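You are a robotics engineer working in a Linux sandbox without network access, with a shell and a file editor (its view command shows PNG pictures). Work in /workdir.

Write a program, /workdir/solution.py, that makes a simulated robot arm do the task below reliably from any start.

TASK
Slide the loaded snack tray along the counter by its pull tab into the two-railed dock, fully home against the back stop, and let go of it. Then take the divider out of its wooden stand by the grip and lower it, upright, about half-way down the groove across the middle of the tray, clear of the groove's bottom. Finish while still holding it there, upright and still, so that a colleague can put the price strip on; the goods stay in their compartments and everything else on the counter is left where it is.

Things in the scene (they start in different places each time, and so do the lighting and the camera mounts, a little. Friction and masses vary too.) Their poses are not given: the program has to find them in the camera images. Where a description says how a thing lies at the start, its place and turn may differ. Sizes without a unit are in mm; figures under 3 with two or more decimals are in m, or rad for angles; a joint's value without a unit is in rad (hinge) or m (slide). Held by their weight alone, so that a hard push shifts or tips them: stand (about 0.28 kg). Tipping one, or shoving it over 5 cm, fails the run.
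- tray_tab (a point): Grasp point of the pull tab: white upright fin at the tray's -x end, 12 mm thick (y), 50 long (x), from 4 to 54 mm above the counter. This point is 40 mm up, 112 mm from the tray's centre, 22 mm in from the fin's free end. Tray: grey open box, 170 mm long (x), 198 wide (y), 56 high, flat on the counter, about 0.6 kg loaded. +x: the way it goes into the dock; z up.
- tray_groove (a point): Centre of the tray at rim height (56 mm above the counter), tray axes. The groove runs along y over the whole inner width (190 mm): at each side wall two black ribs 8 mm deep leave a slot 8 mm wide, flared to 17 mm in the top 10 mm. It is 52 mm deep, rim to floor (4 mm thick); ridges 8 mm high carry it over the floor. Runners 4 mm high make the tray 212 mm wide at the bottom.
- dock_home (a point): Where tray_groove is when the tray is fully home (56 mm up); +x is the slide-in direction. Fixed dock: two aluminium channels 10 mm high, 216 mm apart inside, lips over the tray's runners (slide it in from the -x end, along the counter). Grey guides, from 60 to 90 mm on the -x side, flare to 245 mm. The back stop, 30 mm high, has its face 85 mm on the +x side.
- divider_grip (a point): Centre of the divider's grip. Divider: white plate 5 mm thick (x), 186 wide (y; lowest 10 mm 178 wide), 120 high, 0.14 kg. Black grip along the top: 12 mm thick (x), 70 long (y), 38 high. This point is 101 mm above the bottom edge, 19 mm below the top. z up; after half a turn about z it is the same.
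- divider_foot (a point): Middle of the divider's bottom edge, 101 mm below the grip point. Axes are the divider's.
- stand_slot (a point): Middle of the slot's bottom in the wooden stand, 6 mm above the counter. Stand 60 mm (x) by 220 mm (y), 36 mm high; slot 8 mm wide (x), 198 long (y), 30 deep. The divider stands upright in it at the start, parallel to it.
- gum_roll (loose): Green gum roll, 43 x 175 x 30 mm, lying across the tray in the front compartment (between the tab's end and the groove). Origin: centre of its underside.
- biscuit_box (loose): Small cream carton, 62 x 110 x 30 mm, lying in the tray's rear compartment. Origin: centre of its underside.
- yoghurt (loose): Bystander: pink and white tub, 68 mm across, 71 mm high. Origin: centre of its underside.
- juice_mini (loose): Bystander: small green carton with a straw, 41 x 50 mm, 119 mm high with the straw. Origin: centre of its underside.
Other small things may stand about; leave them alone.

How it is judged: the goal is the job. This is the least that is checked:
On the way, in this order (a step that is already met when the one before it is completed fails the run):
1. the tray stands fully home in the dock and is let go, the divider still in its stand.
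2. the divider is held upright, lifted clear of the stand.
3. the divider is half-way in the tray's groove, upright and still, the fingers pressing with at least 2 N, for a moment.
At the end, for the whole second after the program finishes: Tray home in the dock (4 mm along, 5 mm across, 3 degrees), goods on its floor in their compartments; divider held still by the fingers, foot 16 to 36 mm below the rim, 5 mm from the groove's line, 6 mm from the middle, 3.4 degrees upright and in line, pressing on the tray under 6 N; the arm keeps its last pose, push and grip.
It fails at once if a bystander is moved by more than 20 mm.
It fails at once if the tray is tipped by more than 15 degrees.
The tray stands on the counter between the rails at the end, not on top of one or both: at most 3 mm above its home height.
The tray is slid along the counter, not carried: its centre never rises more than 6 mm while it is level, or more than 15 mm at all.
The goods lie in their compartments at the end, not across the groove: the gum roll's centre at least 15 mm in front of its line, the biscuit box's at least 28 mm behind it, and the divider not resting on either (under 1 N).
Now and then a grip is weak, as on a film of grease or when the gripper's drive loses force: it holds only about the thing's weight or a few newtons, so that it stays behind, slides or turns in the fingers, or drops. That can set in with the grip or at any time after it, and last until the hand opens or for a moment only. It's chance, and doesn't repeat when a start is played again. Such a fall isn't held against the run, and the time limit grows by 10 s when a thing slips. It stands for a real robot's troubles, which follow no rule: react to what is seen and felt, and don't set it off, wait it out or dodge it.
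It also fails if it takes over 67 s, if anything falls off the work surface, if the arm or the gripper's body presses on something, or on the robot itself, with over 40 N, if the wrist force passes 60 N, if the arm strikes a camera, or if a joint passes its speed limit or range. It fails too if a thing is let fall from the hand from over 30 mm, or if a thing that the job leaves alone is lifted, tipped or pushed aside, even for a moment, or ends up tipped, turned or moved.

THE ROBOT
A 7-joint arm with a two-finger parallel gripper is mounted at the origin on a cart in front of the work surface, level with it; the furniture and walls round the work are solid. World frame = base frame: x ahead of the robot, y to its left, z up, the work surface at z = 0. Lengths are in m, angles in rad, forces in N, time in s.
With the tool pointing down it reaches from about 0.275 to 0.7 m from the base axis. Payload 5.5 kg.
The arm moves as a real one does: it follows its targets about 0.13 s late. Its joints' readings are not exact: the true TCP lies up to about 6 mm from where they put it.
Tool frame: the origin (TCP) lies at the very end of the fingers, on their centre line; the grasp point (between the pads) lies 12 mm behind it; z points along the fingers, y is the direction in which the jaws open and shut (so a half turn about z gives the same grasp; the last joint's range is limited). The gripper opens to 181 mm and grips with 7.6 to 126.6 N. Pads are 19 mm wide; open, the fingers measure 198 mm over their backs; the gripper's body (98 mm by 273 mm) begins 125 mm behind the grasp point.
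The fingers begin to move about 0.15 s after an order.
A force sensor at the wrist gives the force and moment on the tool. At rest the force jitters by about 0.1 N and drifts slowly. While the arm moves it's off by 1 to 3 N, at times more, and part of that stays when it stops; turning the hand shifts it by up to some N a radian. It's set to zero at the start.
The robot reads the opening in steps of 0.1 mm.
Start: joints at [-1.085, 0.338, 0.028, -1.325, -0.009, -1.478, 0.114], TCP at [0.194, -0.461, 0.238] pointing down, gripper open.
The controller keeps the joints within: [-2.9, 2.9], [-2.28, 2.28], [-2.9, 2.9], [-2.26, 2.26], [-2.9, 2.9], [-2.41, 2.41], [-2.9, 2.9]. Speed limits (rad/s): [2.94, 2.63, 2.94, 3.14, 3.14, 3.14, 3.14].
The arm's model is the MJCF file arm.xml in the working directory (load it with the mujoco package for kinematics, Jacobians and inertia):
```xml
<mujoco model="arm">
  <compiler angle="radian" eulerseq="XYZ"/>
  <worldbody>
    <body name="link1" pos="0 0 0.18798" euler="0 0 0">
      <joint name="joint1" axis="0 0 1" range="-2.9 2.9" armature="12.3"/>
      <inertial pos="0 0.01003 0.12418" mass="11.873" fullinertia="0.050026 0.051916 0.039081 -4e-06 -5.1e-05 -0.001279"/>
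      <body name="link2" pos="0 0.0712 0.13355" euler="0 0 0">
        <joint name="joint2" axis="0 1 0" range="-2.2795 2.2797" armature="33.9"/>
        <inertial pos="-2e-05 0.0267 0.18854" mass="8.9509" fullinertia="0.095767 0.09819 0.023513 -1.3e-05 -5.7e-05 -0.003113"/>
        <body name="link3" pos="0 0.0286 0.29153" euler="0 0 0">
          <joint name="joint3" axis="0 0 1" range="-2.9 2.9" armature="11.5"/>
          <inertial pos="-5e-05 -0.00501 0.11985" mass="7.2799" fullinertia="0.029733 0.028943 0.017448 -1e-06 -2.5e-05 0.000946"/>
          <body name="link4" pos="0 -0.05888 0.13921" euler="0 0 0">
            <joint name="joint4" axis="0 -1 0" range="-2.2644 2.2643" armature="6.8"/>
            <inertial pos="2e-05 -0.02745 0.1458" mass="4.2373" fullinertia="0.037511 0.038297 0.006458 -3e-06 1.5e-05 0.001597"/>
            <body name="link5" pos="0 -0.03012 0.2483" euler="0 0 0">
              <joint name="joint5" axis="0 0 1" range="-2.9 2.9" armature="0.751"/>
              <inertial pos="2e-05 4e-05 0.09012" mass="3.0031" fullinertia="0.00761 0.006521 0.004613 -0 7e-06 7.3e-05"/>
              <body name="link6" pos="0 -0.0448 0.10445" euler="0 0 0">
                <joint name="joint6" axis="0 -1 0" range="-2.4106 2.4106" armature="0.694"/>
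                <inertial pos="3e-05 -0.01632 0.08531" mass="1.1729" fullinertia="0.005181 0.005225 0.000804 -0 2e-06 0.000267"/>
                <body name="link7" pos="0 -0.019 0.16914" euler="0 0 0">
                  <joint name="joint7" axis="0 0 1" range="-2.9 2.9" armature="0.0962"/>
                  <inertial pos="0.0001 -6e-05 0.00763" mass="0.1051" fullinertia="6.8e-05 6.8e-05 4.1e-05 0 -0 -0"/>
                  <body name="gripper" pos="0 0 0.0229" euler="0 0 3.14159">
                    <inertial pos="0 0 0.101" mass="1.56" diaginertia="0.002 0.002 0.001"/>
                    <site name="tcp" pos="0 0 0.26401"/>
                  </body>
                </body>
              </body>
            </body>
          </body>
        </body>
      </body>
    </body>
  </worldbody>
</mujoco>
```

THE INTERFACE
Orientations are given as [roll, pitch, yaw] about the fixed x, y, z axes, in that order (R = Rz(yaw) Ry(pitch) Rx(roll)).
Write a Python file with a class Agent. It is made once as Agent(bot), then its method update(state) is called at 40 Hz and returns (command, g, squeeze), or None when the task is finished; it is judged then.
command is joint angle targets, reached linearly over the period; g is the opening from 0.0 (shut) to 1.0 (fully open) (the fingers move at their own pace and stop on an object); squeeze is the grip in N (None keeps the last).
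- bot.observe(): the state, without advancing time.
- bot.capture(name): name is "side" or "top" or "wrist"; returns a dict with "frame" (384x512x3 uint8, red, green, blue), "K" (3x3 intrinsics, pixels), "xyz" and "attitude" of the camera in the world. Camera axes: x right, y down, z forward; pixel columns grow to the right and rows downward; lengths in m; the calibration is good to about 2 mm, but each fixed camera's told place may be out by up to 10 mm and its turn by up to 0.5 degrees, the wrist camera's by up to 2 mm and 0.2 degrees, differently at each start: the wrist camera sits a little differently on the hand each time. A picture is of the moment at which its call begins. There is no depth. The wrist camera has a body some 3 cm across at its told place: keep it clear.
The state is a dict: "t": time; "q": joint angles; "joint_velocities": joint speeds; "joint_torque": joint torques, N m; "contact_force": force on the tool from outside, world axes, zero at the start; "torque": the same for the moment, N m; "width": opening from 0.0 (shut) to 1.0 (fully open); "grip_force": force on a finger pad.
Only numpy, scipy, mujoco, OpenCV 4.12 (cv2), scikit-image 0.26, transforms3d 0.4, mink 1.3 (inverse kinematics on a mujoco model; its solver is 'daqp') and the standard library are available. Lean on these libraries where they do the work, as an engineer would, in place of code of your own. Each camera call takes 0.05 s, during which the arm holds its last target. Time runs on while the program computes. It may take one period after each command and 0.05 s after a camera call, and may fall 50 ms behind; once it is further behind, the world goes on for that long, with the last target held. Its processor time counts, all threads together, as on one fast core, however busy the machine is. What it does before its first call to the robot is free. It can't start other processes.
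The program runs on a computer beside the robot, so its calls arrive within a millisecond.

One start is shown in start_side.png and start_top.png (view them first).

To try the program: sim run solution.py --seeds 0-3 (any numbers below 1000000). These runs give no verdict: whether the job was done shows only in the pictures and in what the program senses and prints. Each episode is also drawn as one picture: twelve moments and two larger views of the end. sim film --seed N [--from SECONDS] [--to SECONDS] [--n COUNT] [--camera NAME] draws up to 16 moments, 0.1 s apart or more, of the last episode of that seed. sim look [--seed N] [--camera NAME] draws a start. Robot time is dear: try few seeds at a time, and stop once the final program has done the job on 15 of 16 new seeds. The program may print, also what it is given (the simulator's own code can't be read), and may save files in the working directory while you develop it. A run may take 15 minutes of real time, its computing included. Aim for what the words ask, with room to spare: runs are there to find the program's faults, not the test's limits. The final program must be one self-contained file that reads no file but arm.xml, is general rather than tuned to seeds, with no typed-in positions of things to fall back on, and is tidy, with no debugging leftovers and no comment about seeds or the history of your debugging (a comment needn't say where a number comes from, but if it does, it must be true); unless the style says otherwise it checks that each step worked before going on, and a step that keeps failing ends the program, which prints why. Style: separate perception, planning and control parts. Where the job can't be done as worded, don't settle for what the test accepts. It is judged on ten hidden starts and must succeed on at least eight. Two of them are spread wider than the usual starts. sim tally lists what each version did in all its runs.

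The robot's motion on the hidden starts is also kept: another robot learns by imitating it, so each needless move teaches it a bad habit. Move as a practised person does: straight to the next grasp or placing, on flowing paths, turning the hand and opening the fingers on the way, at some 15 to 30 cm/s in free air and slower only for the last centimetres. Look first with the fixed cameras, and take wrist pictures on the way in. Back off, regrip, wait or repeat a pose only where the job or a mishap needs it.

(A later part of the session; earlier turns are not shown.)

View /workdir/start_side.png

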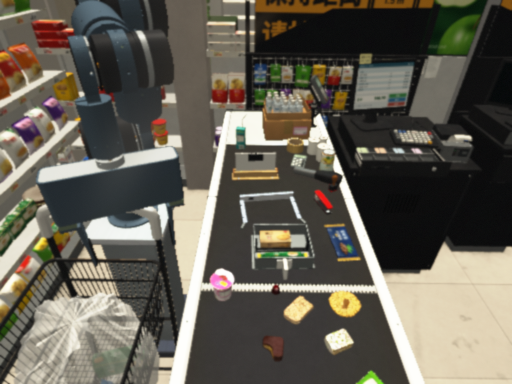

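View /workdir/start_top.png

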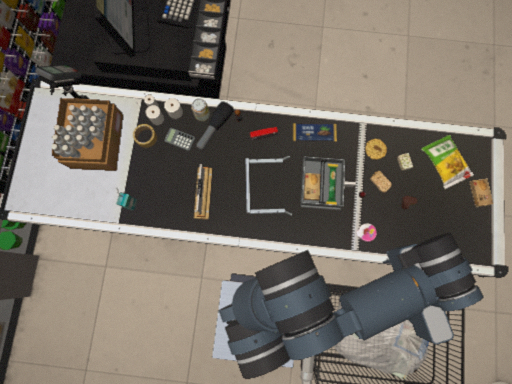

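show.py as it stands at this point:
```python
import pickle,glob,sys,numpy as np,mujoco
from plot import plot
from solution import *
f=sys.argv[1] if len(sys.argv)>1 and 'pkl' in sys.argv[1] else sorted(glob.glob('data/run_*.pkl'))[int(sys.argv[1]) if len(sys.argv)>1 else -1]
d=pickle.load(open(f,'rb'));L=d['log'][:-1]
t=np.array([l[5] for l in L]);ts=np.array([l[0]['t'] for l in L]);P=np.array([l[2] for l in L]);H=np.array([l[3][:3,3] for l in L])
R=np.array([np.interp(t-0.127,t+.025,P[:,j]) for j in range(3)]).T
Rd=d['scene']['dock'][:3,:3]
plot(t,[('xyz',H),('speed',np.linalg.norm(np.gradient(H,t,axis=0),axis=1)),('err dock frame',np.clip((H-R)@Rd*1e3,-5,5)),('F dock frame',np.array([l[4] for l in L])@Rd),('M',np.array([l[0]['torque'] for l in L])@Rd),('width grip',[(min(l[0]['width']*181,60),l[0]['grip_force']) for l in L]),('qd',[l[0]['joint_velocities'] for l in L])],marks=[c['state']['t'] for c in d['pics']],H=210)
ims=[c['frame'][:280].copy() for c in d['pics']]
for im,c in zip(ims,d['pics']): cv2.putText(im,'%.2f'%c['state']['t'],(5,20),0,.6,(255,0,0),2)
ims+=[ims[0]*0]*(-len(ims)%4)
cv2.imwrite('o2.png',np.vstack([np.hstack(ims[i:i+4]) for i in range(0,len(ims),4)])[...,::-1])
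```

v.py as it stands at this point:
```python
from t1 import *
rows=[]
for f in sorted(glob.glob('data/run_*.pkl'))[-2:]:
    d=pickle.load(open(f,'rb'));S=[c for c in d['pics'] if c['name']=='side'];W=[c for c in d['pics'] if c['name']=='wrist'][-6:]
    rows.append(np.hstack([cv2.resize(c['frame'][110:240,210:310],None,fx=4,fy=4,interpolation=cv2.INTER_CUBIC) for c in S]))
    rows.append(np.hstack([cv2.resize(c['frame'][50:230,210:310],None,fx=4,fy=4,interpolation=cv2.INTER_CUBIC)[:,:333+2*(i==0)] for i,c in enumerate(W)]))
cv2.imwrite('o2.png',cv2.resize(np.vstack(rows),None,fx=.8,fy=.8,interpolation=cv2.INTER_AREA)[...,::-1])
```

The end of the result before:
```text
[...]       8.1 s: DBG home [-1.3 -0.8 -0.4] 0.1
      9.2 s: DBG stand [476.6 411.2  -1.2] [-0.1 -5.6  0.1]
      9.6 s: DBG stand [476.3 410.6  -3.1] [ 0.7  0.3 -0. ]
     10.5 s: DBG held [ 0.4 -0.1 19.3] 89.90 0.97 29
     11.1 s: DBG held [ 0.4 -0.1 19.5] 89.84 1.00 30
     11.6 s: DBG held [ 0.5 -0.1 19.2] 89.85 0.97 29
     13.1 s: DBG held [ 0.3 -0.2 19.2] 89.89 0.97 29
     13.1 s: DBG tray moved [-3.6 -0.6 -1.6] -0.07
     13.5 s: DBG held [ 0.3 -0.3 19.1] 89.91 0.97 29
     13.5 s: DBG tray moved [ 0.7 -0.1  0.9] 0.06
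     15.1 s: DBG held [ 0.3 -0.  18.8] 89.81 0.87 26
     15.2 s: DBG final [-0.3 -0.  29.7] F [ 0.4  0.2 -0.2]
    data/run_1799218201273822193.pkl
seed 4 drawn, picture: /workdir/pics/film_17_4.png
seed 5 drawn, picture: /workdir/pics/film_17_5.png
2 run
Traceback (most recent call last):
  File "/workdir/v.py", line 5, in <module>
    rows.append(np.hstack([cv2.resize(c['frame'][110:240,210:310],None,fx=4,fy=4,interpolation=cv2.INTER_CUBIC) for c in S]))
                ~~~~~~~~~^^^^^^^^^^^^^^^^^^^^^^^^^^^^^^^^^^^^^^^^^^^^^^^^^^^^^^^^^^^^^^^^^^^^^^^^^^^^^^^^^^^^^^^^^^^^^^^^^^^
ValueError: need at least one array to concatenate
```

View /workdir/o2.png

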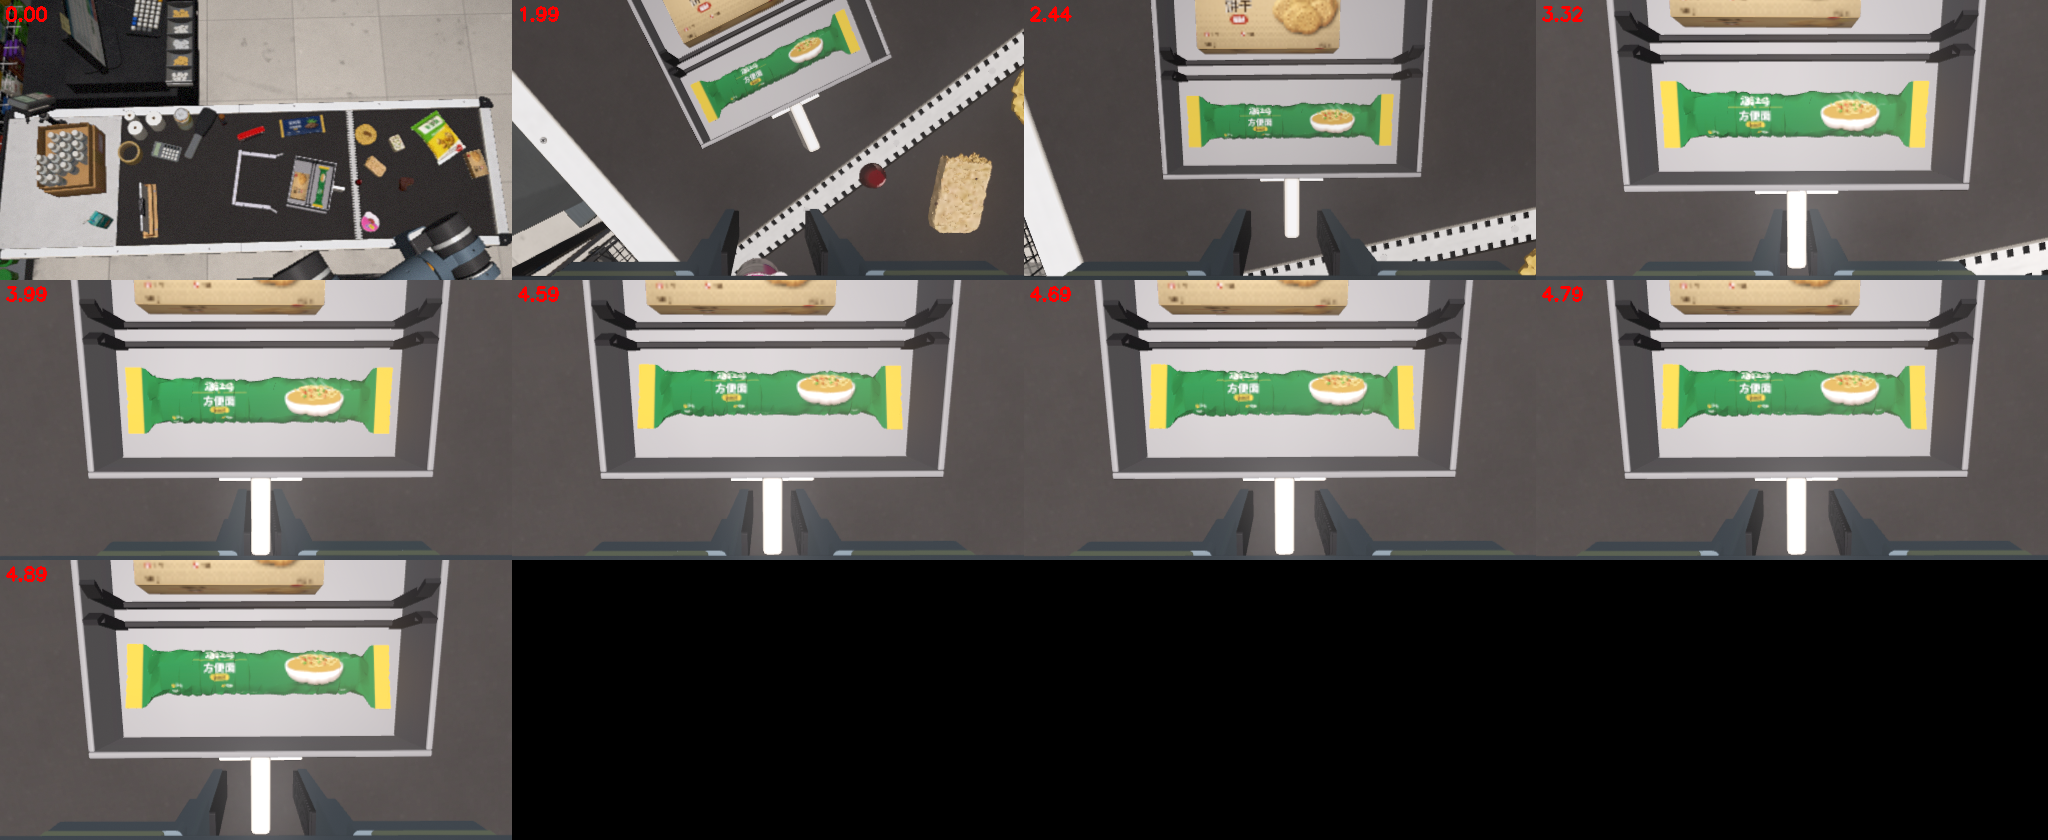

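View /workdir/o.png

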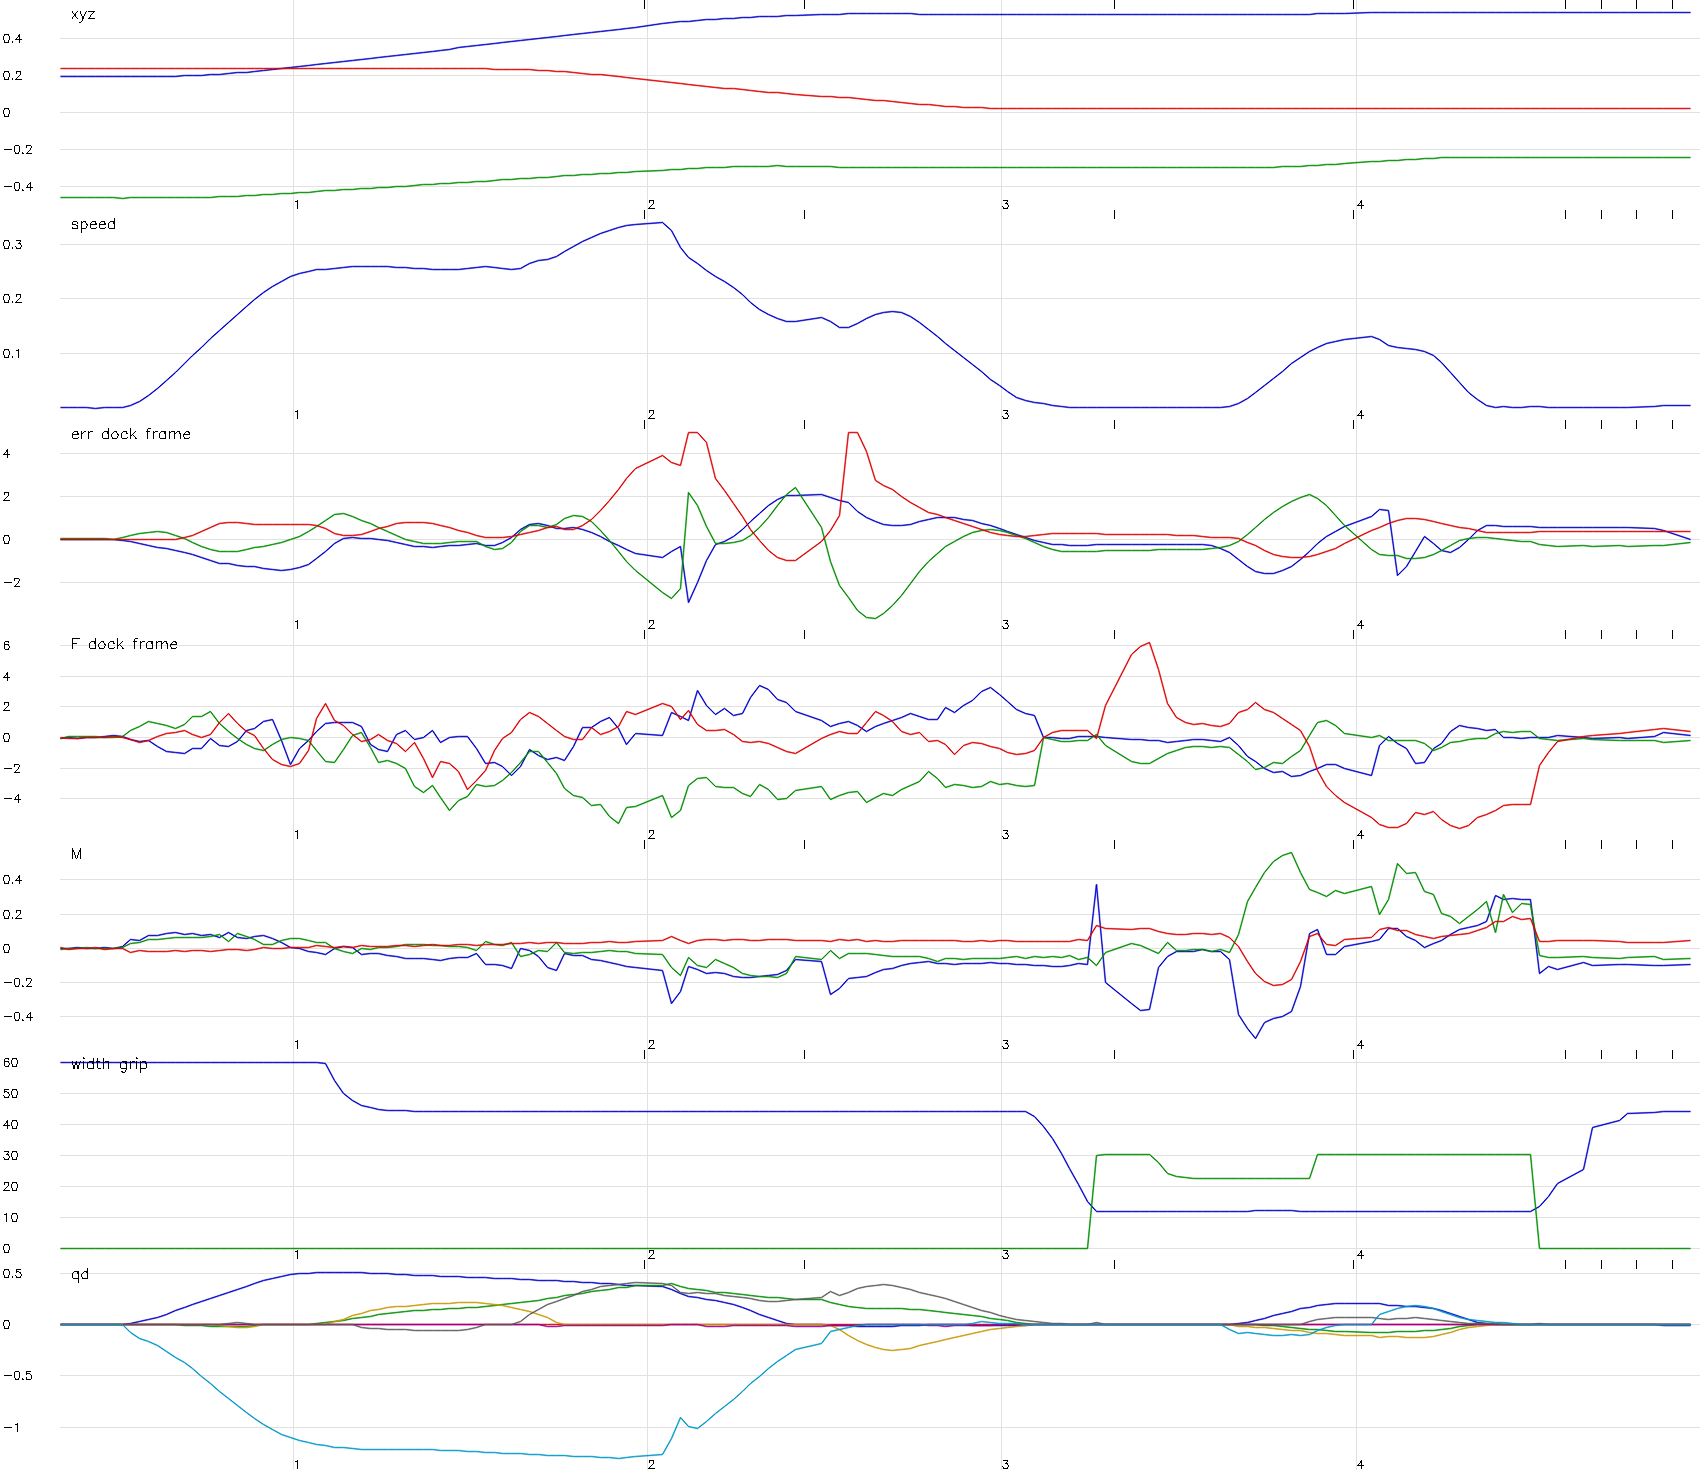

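```bash
cd /workdir; python show.py -2; sed -i 's/\[-2:\]:/[-2:-1]:/; s/fx=.8,fy=.8/fx=1,fy=1/' v.py; python v.py
```

View /workdir/o2.png

View /workdir/o.png

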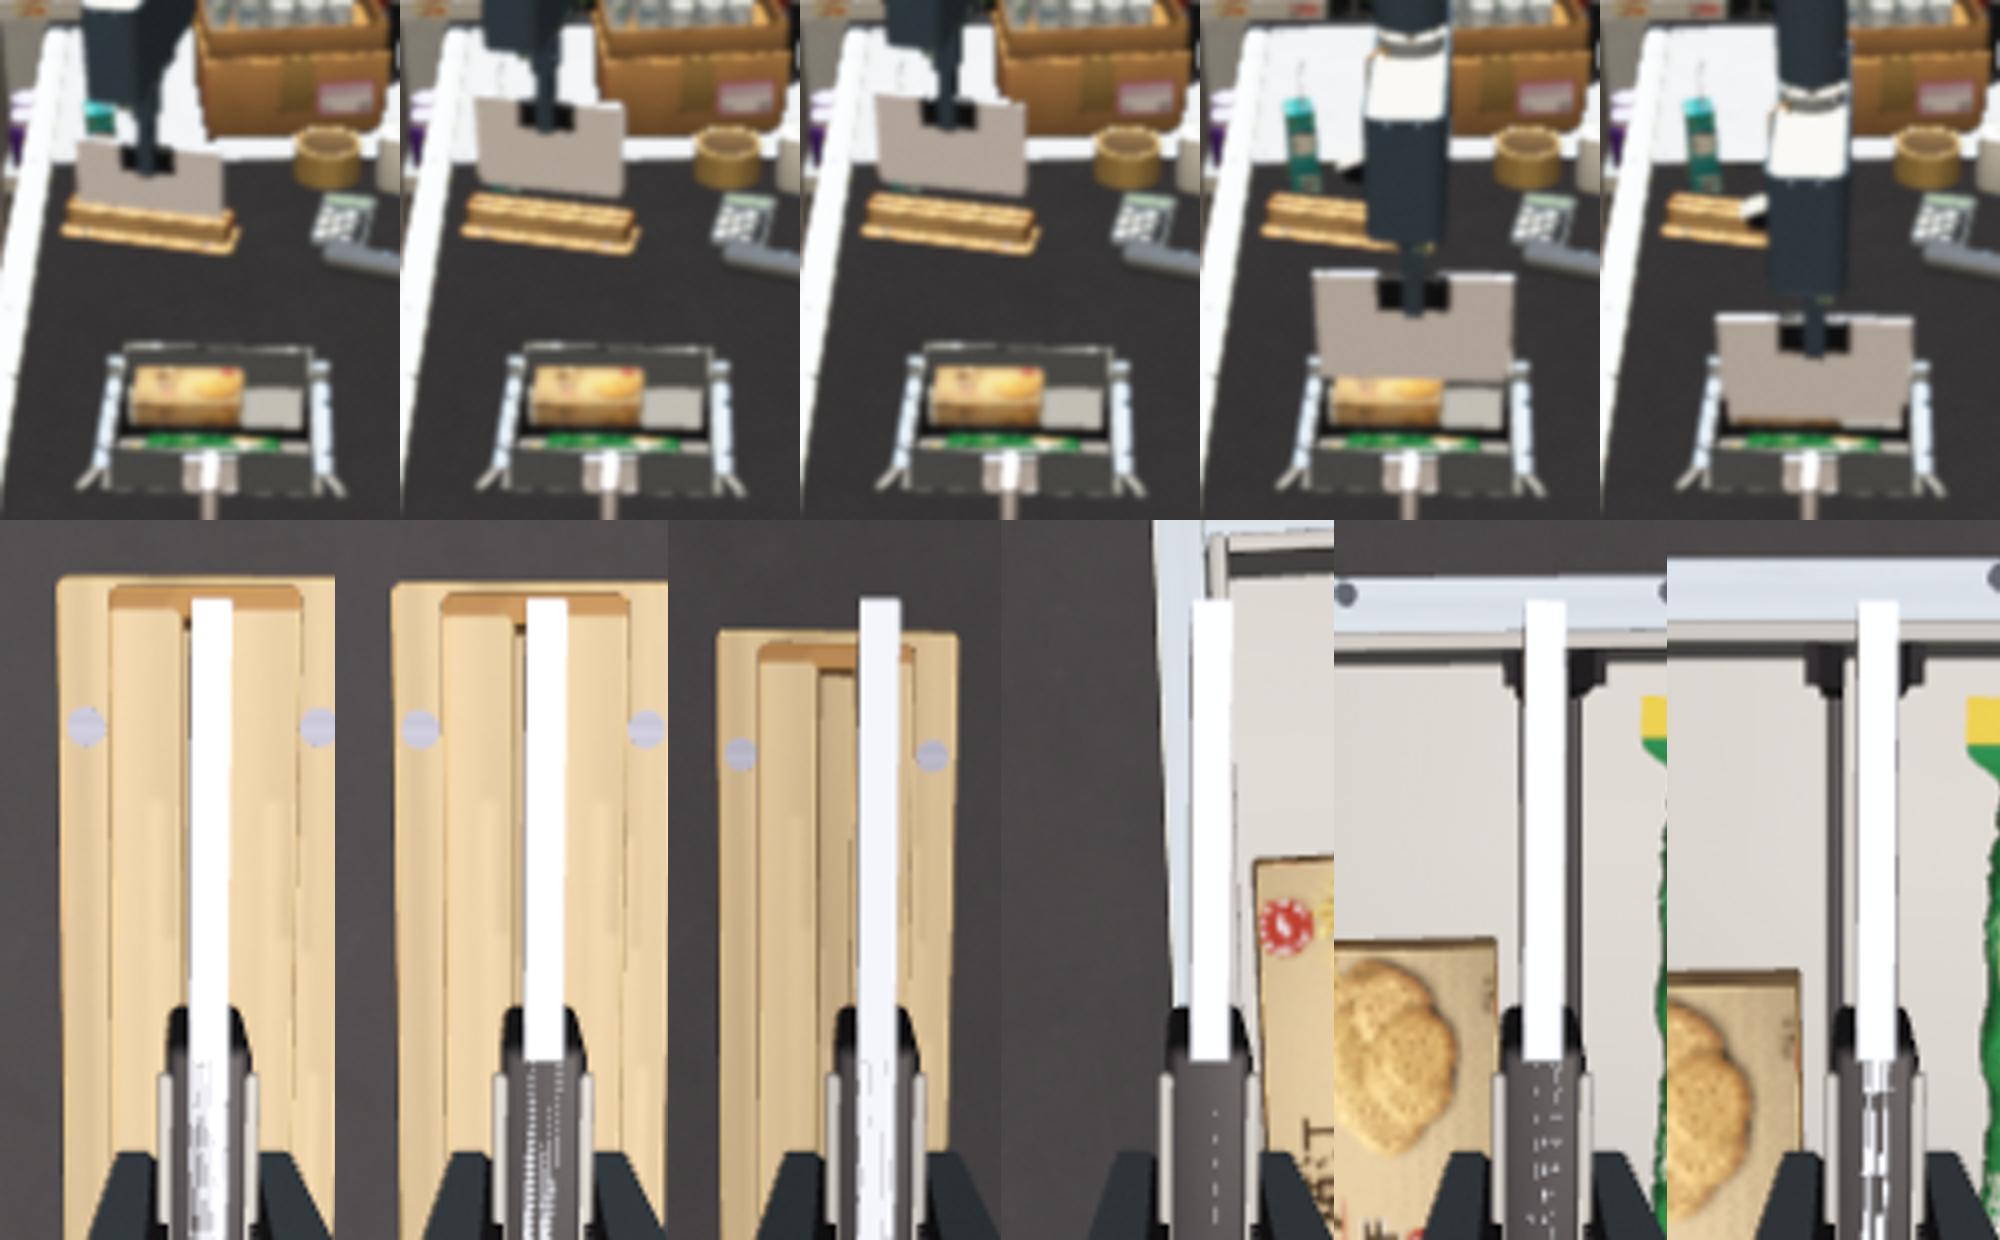

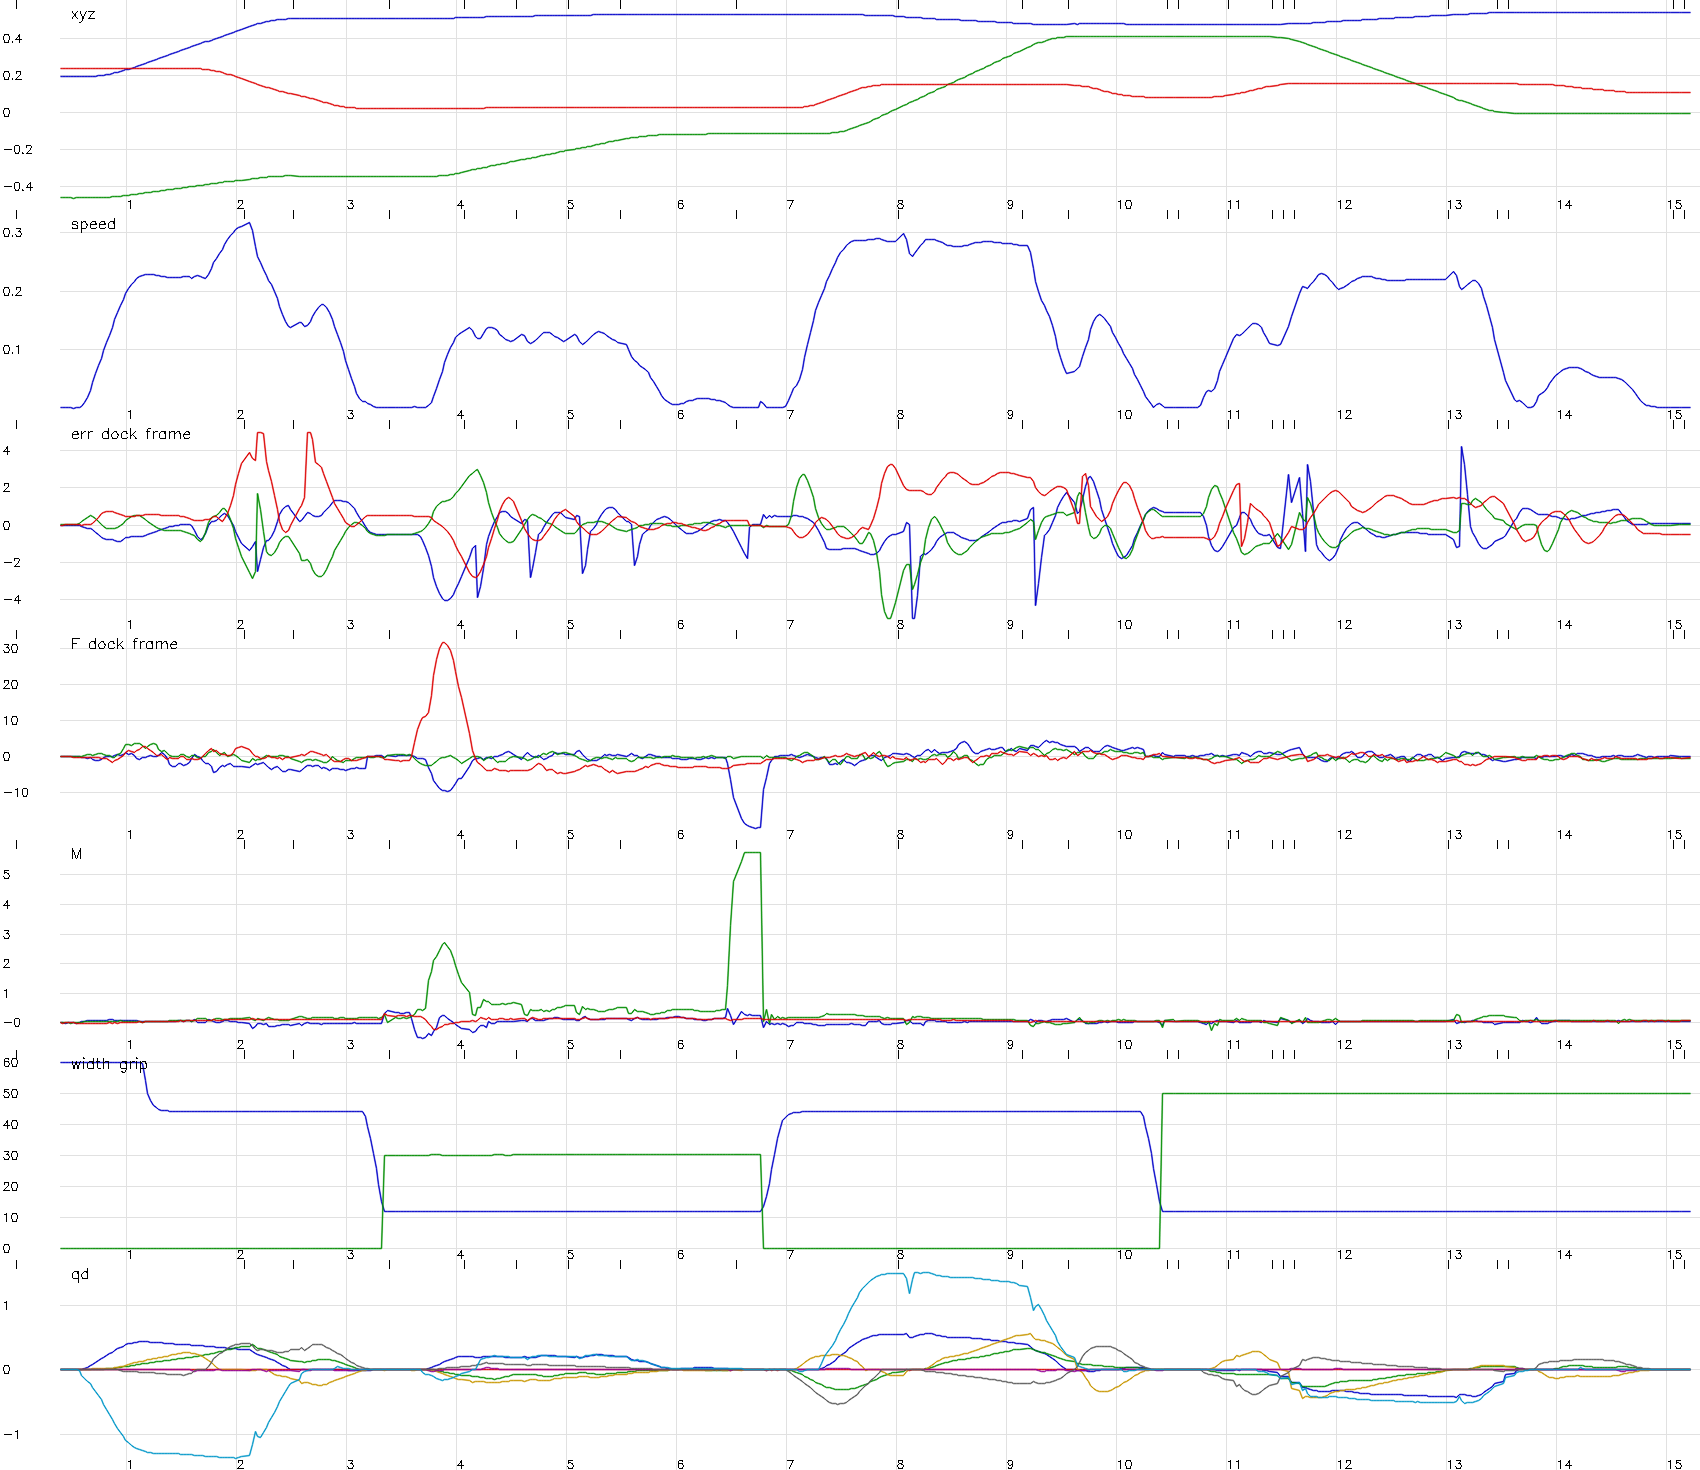

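```bash
cd /workdir; cat > j.py <<'E'
import pickle,glob,sys,numpy as np,mujoco
np.set_printoptions(precision=1,suppress=True,linewidth=220,formatter={'float':lambda x:'%6.1f'%x})
m=mujoco.MjModel.from_xml_path('arm.xml');D=mujoco.MjData(m)
d=pickle.load(open(sorted(glob.glob('data/run_*.pkl'))[int(sys.argv[1])],'rb'));L=d['log'][:-1]
t=np.array([l[5] for l in L]);Qp=np.array([l[6] for l in L]);J=[0,1,3,5]
for i,l in enumerate(L):
    st=l[0]
    if float(sys.argv[2])<st['t']<float(sys.argv[3]):
        due=np.array([np.interp(st['t']-.127,t+.025,Qp[:,j]) for j in range(7)])
        D.qpos[:]=st['q'];mujoco.mj_forward(m,D)
        print('%.3f'%st['t'],'step',(Qp[i]-Qp[i-1])[J]*1e3,'lead',(l[1][0]-Qp[i])[J]*1e3,'err',(due-st['q'])[J]*1e3,'tau',(st['joint_torque']-D.qfrc_bias)[J],'Fz %.1f'%l[4][2])
E
python j.py -2 3.0 4.6; python j.py -1 3.4 4.1
```

```text
3.017 step [  -0.0    0.2   -0.2    0.4] lead [  -1.7    0.0   -2.3    1.9] err [  -1.6   -0.6   -1.3    2.3] tau [ -15.8   10.1  -15.5    4.1] Fz -0.5
3.042 step [  -0.0    0.1   -0.1    0.1] lead [  -1.6   -0.1   -2.0    1.8] err [  -1.3   -0.6   -0.9    2.1] tau [ -15.1   10.9  -15.4    4.1] Fz -0.9
3.067 step [  -0.0    0.0   -0.0    0.0] lead [  -1.5   -0.2   -1.7    1.8] err [  -1.1   -0.4   -0.7    1.9] tau [ -14.6   12.6  -15.5    4.1] Fz -1.0
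3.092 step [  -0.0    0.0   -0.0    0.0] lead [  -1.4   -0.2   -1.5    1.7] err [  -0.8   -0.2   -0.5    1.6] tau [ -14.0   15.1  -16.0    4.2] Fz -0.9
3.117 step [  -0.0   -0.0   -0.0    0.0] lead [  -1.2   -0.2   -1.3    1.6] err [  -0.5    0.0   -0.4    1.2] tau [ -13.6   18.4  -16.7    4.2] Fz -0.7
3.142 step [  -0.0    0.0    0.0   -0.0] lead [  -1.0   -0.1   -1.1    1.4] err [  -0.2    0.4   -0.3    0.8] tau [ -13.2   21.5  -17.6    4.3] Fz -0.5
3.167 step [   0.0    0.0    0.0    0.0] lead [  -0.8    0.0   -1.0    1.2] err [  -0.0    0.6   -0.3    0.4] tau [ -12.9   21.2  -18.7    4.3] Fz -0.1
3.192 step [   0.0    0.0    0.0    0.0] lead [  -0.6    0.2   -0.9    1.0] err [   0.2    0.6   -0.4   -0.0] tau [ -12.7   21.4  -19.6    4.3] Fz 0.0
3.217 step [   0.0    0.0   -0.0    0.0] lead [  -0.4    0.3   -0.8    0.7] err [   0.3    0.7   -0.4   -0.3] tau [ -12.6   22.2  -19.8    4.3] Fz 0.2
3.242 step [  -0.0   -0.0   -0.0   -0.0] lead [  -0.3    0.3   -0.7    0.5] err [   0.4    0.7   -0.4   -0.5] tau [ -12.6   23.2  -20.0    4.3] Fz 0.1
3.267 step [  -0.0    0.0    0.0   -0.0] lead [  -0.1    0.4   -0.7    0.2] err [   0.4    0.7   -0.4   -0.6] tau [ -12.8   24.5  -20.2    4.4] Fz 0.1
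3.292 step [   0.0   -0.0   -0.0    0.0] lead [  -0.0    0.5   -0.6    0.1] err [   0.4    0.7   -0.4   -0.6] tau [ -12.3   25.7  -20.5    4.3] Fz 0.0
3.317 step [  -0.0    0.0    0.0   -0.0] lead [   0.1    0.5   -0.6   -0.1] err [   0.4    0.7   -0.4   -0.6] tau [ -11.8   27.0  -20.7    4.1] Fz -0.0
3.342 step [   0.0   -0.0   -0.0    0.0] lead [   0.1    0.5   -0.6   -0.2] err [   0.4    0.6   -0.4   -0.6] tau [ -11.3   28.2  -21.0    3.9] Fz -0.6
3.367 step [   0.0    0.0   -0.0    0.0] lead [   0.2    0.5   -0.5   -0.3] err [   0.4    0.6   -0.4   -0.6] tau [ -10.9   29.4  -21.3    3.7] Fz -0.7
3.392 step [   0.0    0.0    0.0   -0.0] lead [   0.2    0.6   -0.5   -0.3] err [   0.4    0.6   -0.4   -0.6] tau [ -10.5   30.5  -21.6    3.5] Fz -1.0
3.467 step [   0.0   -0.0   -0.0    0.0] lead [   0.3    0.6   -0.5   -0.4] err [   0.4    0.6   -0.4   -0.6] tau [  -9.7   33.6  -22.5    2.8] Fz -1.1
3.492 step [   0.1   -0.0   -0.0    0.0] lead [   0.4    0.5   -0.5   -0.4] err [   0.4    0.6   -0.4   -0.6] tau [  -9.5   34.7  -22.9    2.7] Fz -1.1
3.517 step [   0.2   -0.0   -0.1    0.0] lead [   0.7    0.2   -0.5   -0.5] err [   0.4    0.6   -0.4   -0.6] tau [  -9.1   35.7  -23.2    2.5] Fz -1.1
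3.542 step [   0.4   -0.1   -0.1    0.1] lead [   1.0   -0.4   -0.5   -0.5] err [   0.4    0.6   -0.4   -0.6] tau [  -8.4   36.4  -23.5    2.3] Fz -1.1
3.567 step [   0.6   -0.1   -0.2    0.1] lead [   1.0   -1.4   -0.4   -0.5] err [   0.4    0.6   -0.4   -0.6] tau [  -6.9   36.1  -23.9    2.1] Fz -1.1
3.592 step [   0.9   -0.2   -0.4    0.2] lead [   0.9   -2.8   -0.4   -0.5] err [   0.4    0.7   -0.3   -0.6] tau [  -4.2   34.0  -22.9    1.9] Fz 0.0
3.617 step [   1.2   -0.3   -0.5    0.2] lead [   0.9   -4.8   -0.4   -0.6] err [   0.4    0.7   -0.2   -0.7] tau [  -0.8   29.2  -22.6    1.8] Fz 4.1
3.642 step [   1.6   -0.5   -0.7    0.2] lead [   0.9   -4.4   -0.3   -0.6] err [   0.5    0.7   -0.1   -0.7] tau [   3.0   20.5  -24.1    1.8] Fz 7.7
3.667 step [   2.0   -0.6   -0.8    0.2] lead [   0.9   -3.9   -0.3   -0.6] err [   0.7    0.7   -0.2   -0.7] tau [   7.5    6.8  -25.5    1.8] Fz 9.8
3.692 step [   2.4   -0.7   -1.1    0.3] lead [   1.0   -3.6   -0.3   -0.6] err [   1.0    0.6   -0.3   -0.6] tau [  13.5   -4.5  -27.0    2.0] Fz 10.8
3.717 step [   2.7   -0.9   -1.3    0.5] lead [   1.1   -3.3   -0.4   -0.6] err [   1.6    0.4   -0.6   -0.5] tau [  19.3  -10.3  -29.1    2.1] Fz 11.2
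3.742 step [   3.1   -1.1   -1.6    0.6] lead [   1.4   -3.0   -0.5   -0.5] err [   2.3    0.3   -0.8   -0.4] tau [  23.6  -14.3  -29.5    2.4] Fz 12.4
3.767 step [   3.5   -1.3   -1.9    0.6] lead [   1.7   -2.9   -0.6   -0.5] err [   2.9   -0.0   -1.0   -0.2] tau [  27.1  -18.4  -30.6    2.7] Fz 17.0
3.792 step [   3.8   -1.5   -2.2    0.6] lead [   2.1   -2.7   -0.7   -0.4] err [   3.6   -0.4   -1.3   -0.0] tau [  29.7  -22.0  -33.0    3.1] Fz 22.7
3.817 step [   4.1   -1.7   -2.5    0.7] lead [   2.5   -2.7   -0.9   -0.3] err [   4.1   -0.8   -1.6    0.2] tau [  31.8  -23.2  -35.2    3.7] Fz 27.0
3.842 step [   4.3   -1.9   -2.8    0.8] lead [   2.9   -2.7   -1.0   -0.2] err [   4.5   -1.2   -1.8    0.4] tau [  33.0  -23.9  -36.7    3.5] Fz 30.0
3.867 step [   4.5   -2.1   -3.1    0.9] lead [   3.2   -2.8   -1.2   -0.1] err [   4.8   -1.5   -2.0    0.3] tau [  33.7  -24.7  -37.4    3.4] Fz 31.6
3.892 step [   4.7   -2.3   -3.3    1.1] lead [   3.5   -2.8   -1.3   -0.0] err [   4.9   -1.7   -2.1    0.2] tau [  33.6  -25.7  -37.6    3.3] Fz 31.9
3.917 step [   4.8   -2.4   -3.6    1.2] lead [   3.7   -2.9   -1.4   -0.0] err [   5.0   -1.9   -2.1    0.1] tau [  32.6  -26.9  -37.2    3.3] Fz 30.8
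3.942 step [   4.8   -2.5   -3.9    1.4] lead [   3.9   -2.9   -1.5   -0.0] err [   4.9   -2.1   -1.8    0.0] tau [  31.0  -28.4  -36.3    3.3] Fz 29.6
3.967 step [   4.8   -2.6   -4.1    1.5] lead [   4.0   -3.0   -1.4   -0.1] err [   4.7   -2.4   -1.5   -0.1] tau [  28.9  -30.1  -34.9    3.4] Fz 26.8
3.992 step [   4.8   -2.6   -4.3    1.7] lead [   4.0   -3.1   -1.3   -0.1] err [   4.4   -2.6   -1.1   -0.2] tau [  26.5  -31.9  -33.3    3.5] Fz 23.6
4.017 step [   4.7   -2.7   -4.5    1.8] lead [   3.9   -3.2   -1.1   -0.1] err [   4.1   -2.9   -0.6   -0.2] tau [  23.9  -33.6  -31.4    3.6] Fz 19.5
4.042 step [   9.4   -5.3   -9.6    4.3] lead [   3.8   -3.3   -0.8   -0.2] err [   3.8   -3.2   -0.2   -0.2] tau [  21.4  -35.3  -29.6    3.8] Fz 16.4
4.067 step [   9.4   -5.3  -10.1    4.8] lead [   3.4   -3.5   -0.3   -0.2] err [   3.4   -3.5    0.3   -0.1] tau [  19.1  -37.1  -27.7    3.9] Fz 6.6
4.142 step [   4.7   -2.7   -5.1    2.4] lead [   3.0   -3.7    0.2   -0.3] err [   1.9   -3.9    1.9   -0.4] tau [   7.7  -36.5  -19.3    3.9] Fz 1.8
4.167 step [   4.7   -2.6   -5.0    2.4] lead [   2.7   -3.8    0.7   -0.3] err [   1.7   -4.0    2.0   -0.1] tau [  10.6  -41.3  -19.2    4.5] Fz -0.5
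4.192 step [   4.7   -2.6   -4.9    2.3] lead [   3.1   -4.3    0.2    0.1] err [   6.0   -6.4   -2.9    2.4] tau [  17.8  -49.4  -22.4    4.8] Fz -1.5
4.217 step [   4.8   -2.6   -4.9    2.3] lead [   3.4   -4.7   -0.2    0.5] err [   4.8   -5.7   -2.3    2.1] tau [  19.1  -52.2  -23.0    4.8] Fz -2.1
4.242 step [   4.8   -2.5   -4.8    2.3] lead [   3.3   -4.7   -0.3    0.6] err [   3.1   -4.4   -1.0    1.4] tau [  19.9  -52.5  -23.1    4.6] Fz -2.8
4.267 step [   4.8   -2.5   -4.8    2.3] lead [   2.8   -4.4   -0.1    0.6] err [   1.2   -2.9    0.4    0.5] tau [  20.6  -51.1  -23.4    4.5] Fz -3.6
4.292 step [   4.8   -2.5   -4.7    2.2] lead [   2.3   -3.9    0.1    0.4] err [   0.7   -2.0    0.3    0.3] tau [  19.5  -47.7  -22.9    4.5] Fz -3.7
4.317 step [   4.8   -2.4   -4.6    2.2] lead [   1.7   -3.4    0.3    0.3] err [   0.2   -1.1    0.4    0.1] tau [  17.7  -42.3  -21.9    4.5] Fz -3.7
4.342 step [   4.9   -2.4   -4.6    2.2] lead [   1.2   -2.7    0.5    0.2] err [  -0.4   -0.1    0.5   -0.0] tau [  15.5  -36.2  -20.9    4.4] Fz -3.3
4.367 step [   4.9   -2.4   -4.5    2.1] lead [   0.7   -2.0    0.6    0.1] err [  -0.8    0.8    0.6   -0.1] tau [  14.0  -30.7  -20.3    4.5] Fz -3.6
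4.392 step [   4.9   -2.3   -4.4    2.1] lead [   0.2   -1.3    0.7   -0.0] err [  -1.2    1.6    0.7   -0.2] tau [  13.4  -26.2  -20.1    4.5] Fz -3.6
4.417 step [   4.9   -2.3   -4.4    2.1] lead [  -0.2   -0.6    0.8   -0.1] err [  -1.4    2.2    0.6   -0.1] tau [  13.3  -23.3  -20.2    4.5] Fz -3.9
4.442 step [   4.9   -2.3   -4.3    2.0] lead [  -0.6    0.1    0.9   -0.2] err [  -1.4    2.6    0.5   -0.1] tau [  13.6  -21.8  -20.5    4.5] Fz -3.7
4.467 step [   4.9   -2.2   -4.3    2.0] lead [  -0.8    0.6    0.9   -0.2] err [  -1.3    2.7    0.3   -0.1] tau [  14.2  -21.8  -20.8    4.5] Fz -3.9
4.492 step [   5.0   -2.2   -4.2    2.0] lead [  -1.0    1.0    0.8   -0.2] err [  -1.1    2.6    0.1   -0.1] tau [  15.0  -23.2  -21.1    4.5] Fz -3.9
4.517 step [  10.0   -4.3   -8.2    3.8] lead [  -1.1    1.3    0.8   -0.2] err [  -0.9    2.2   -0.0   -0.0] tau [  15.8  -25.7  -21.3    4.5] Fz -3.8
4.542 step [  10.0   -4.2   -7.9    3.7] lead [  -1.0    1.1    0.7   -0.3] err [  -0.6    1.6   -0.2    0.0] tau [  16.7  -28.9  -21.4    4.5] Fz -3.7
3.417 step [   0.0   -0.0    0.1   -0.1] lead [   0.1   -0.3    0.3   -1.5] err [   0.2    0.2   -0.3   -0.7] tau [ -11.9   24.3  -22.8    2.9] Fz 6.2
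3.442 step [   0.1   -0.0    0.0   -0.1] lead [   0.3   -0.3    0.7   -1.8] err [   0.2    0.2   -0.3   -0.6] tau [ -11.8   23.6  -22.3    2.7] Fz 4.4
3.467 step [   0.2   -0.0    0.0   -0.0] lead [   0.5   -0.3    0.7   -1.8] err [   0.2    0.2   -0.3   -0.6] tau [ -11.5   22.3  -21.6    2.2] Fz 2.2
3.492 step [   0.4   -0.0   -0.0    0.0] lead [   1.0   -0.6    0.2   -1.7] err [   0.2    0.2   -0.3   -0.6] tau [ -10.9   21.2  -20.4    1.5] Fz 1.3
3.517 step [   0.6   -0.1   -0.1    0.0] lead [   1.1   -1.2   -0.8   -1.4] err [   0.2    0.2   -0.3   -0.6] tau [  -9.5   20.5  -19.4    0.9] Fz 1.0
3.542 step [   0.9   -0.1   -0.2    0.1] lead [   1.0   -2.2   -0.8   -0.8] err [   0.2    0.1   -0.2   -0.7] tau [  -6.6   19.4  -19.2    0.3] Fz 0.8
3.567 step [   1.2   -0.2   -0.4    0.1] lead [   0.9   -3.7   -0.7   -0.1] err [   0.2    0.1   -0.2   -0.8] tau [  -2.9   16.5  -20.5   -0.1] Fz 0.9
3.592 step [   1.6   -0.3   -0.5    0.2] lead [   0.9   -5.0   -0.7   -0.2] err [   0.3    0.1   -0.1   -0.9] tau [   1.3   10.5  -22.2   -0.2] Fz 0.8
3.617 step [   2.0   -0.4   -0.7    0.3] lead [   0.9   -4.6   -0.6   -0.3] err [   0.5    0.1   -0.1   -0.9] tau [   6.6    0.4  -23.8   -0.2] Fz 0.7
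3.642 step [   2.3   -0.5   -0.9    0.4] lead [   1.0   -4.3   -0.6   -0.4] err [   0.9    0.1   -0.2   -0.9] tau [  13.6  -13.2  -24.7    0.0] Fz 0.9
3.667 step [   2.7   -0.7   -1.2    0.5] lead [   1.1   -3.9   -0.5   -0.4] err [   1.5    0.0   -0.1   -0.9] tau [  20.2  -24.3  -24.4    0.2] Fz 1.6
3.692 step [   3.1   -0.8   -1.4    0.6] lead [   1.4   -3.7   -0.4   -0.5] err [   2.1   -0.2    0.1   -0.8] tau [  24.8  -31.6  -24.0    0.4] Fz 1.8
3.717 step [   3.5   -0.9   -1.7    0.7] lead [   1.6   -3.5   -0.3   -0.5] err [   2.6   -0.4    0.3   -0.7] tau [  27.5  -37.8  -24.1    0.7] Fz 2.3
3.742 step [   3.8   -1.1   -1.9    0.9] lead [   1.9   -3.3   -0.1   -0.4] err [   2.9   -0.6    0.5   -0.5] tau [  29.4  -41.1  -24.0    1.1] Fz 1.8
3.767 step [   4.1   -1.2   -2.2    1.0] lead [   2.1   -3.2    0.0   -0.3] err [   3.0   -0.8    0.7   -0.2] tau [  30.5  -43.4  -24.0    1.7] Fz 1.6
3.792 step [   4.4   -1.3   -2.4    1.1] lead [   2.3   -3.0    0.2   -0.2] err [   3.0   -0.9    0.9    0.2] tau [  30.7  -45.1  -23.9    2.5] Fz 1.3
3.817 step [   4.6   -1.4   -2.7    1.2] lead [   2.3   -2.9    0.3   -0.0] err [   2.7   -0.9    1.0    0.8] tau [  30.2  -46.3  -24.0    3.5] Fz 0.9
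3.842 step [   4.7   -1.5   -2.8    1.3] lead [   2.3   -2.8    0.5    0.3] err [   2.3   -0.9    1.0    1.4] tau [  29.0  -47.0  -23.8    4.8] Fz 0.5
3.867 step [   4.8   -1.6   -3.0    1.4] lead [   2.1   -2.6    0.6    0.6] err [   1.7   -0.8    1.1    1.9] tau [  27.2  -47.2  -23.3    5.3] Fz -0.6
3.892 step [   4.9   -1.7   -3.1    1.5] lead [   1.9   -2.5    0.8    0.9] err [   1.1   -0.6    1.2    1.9] tau [  25.7  -47.1  -22.6    5.2] Fz -2.2
3.917 step [   4.9   -1.7   -3.2    1.5] lead [   1.5   -2.2    0.9    1.0] err [   0.4   -0.4    1.2    1.5] tau [  23.0  -46.5  -22.2    4.8] Fz -3.2
3.942 step [   4.9   -1.7   -3.3    1.6] lead [   1.1   -2.0    1.0    1.0] err [  -0.2   -0.1    1.1    1.0] tau [  21.0  -45.1  -22.2    4.5] Fz -3.8
3.967 step [   9.8   -3.5   -6.8    3.2] lead [   0.6   -1.7    1.0    0.9] err [  -0.8    0.2    1.0    0.5] tau [  18.7  -43.5  -22.2    4.5] Fz -4.2
3.992 step [   9.8   -3.6   -6.9    3.3] lead [  -0.0   -1.3    1.0    0.6] err [  -1.2    0.4    0.8    0.2] tau [  16.8  -41.5  -22.2    4.5] Fz -5.2
4.067 step [   4.8   -1.7   -3.3    1.6] lead [  -0.6   -0.9    1.0    0.3] err [  -2.5    1.3    0.8   -0.7] tau [   5.6  -33.2  -18.4    4.2] Fz -5.7
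4.092 step [   4.2   -1.5   -2.8    1.3] lead [  -1.1   -0.5    1.0    0.1] err [  -2.5    1.5    0.6   -0.5] tau [   7.7  -32.3  -18.6    4.7] Fz -5.9
```

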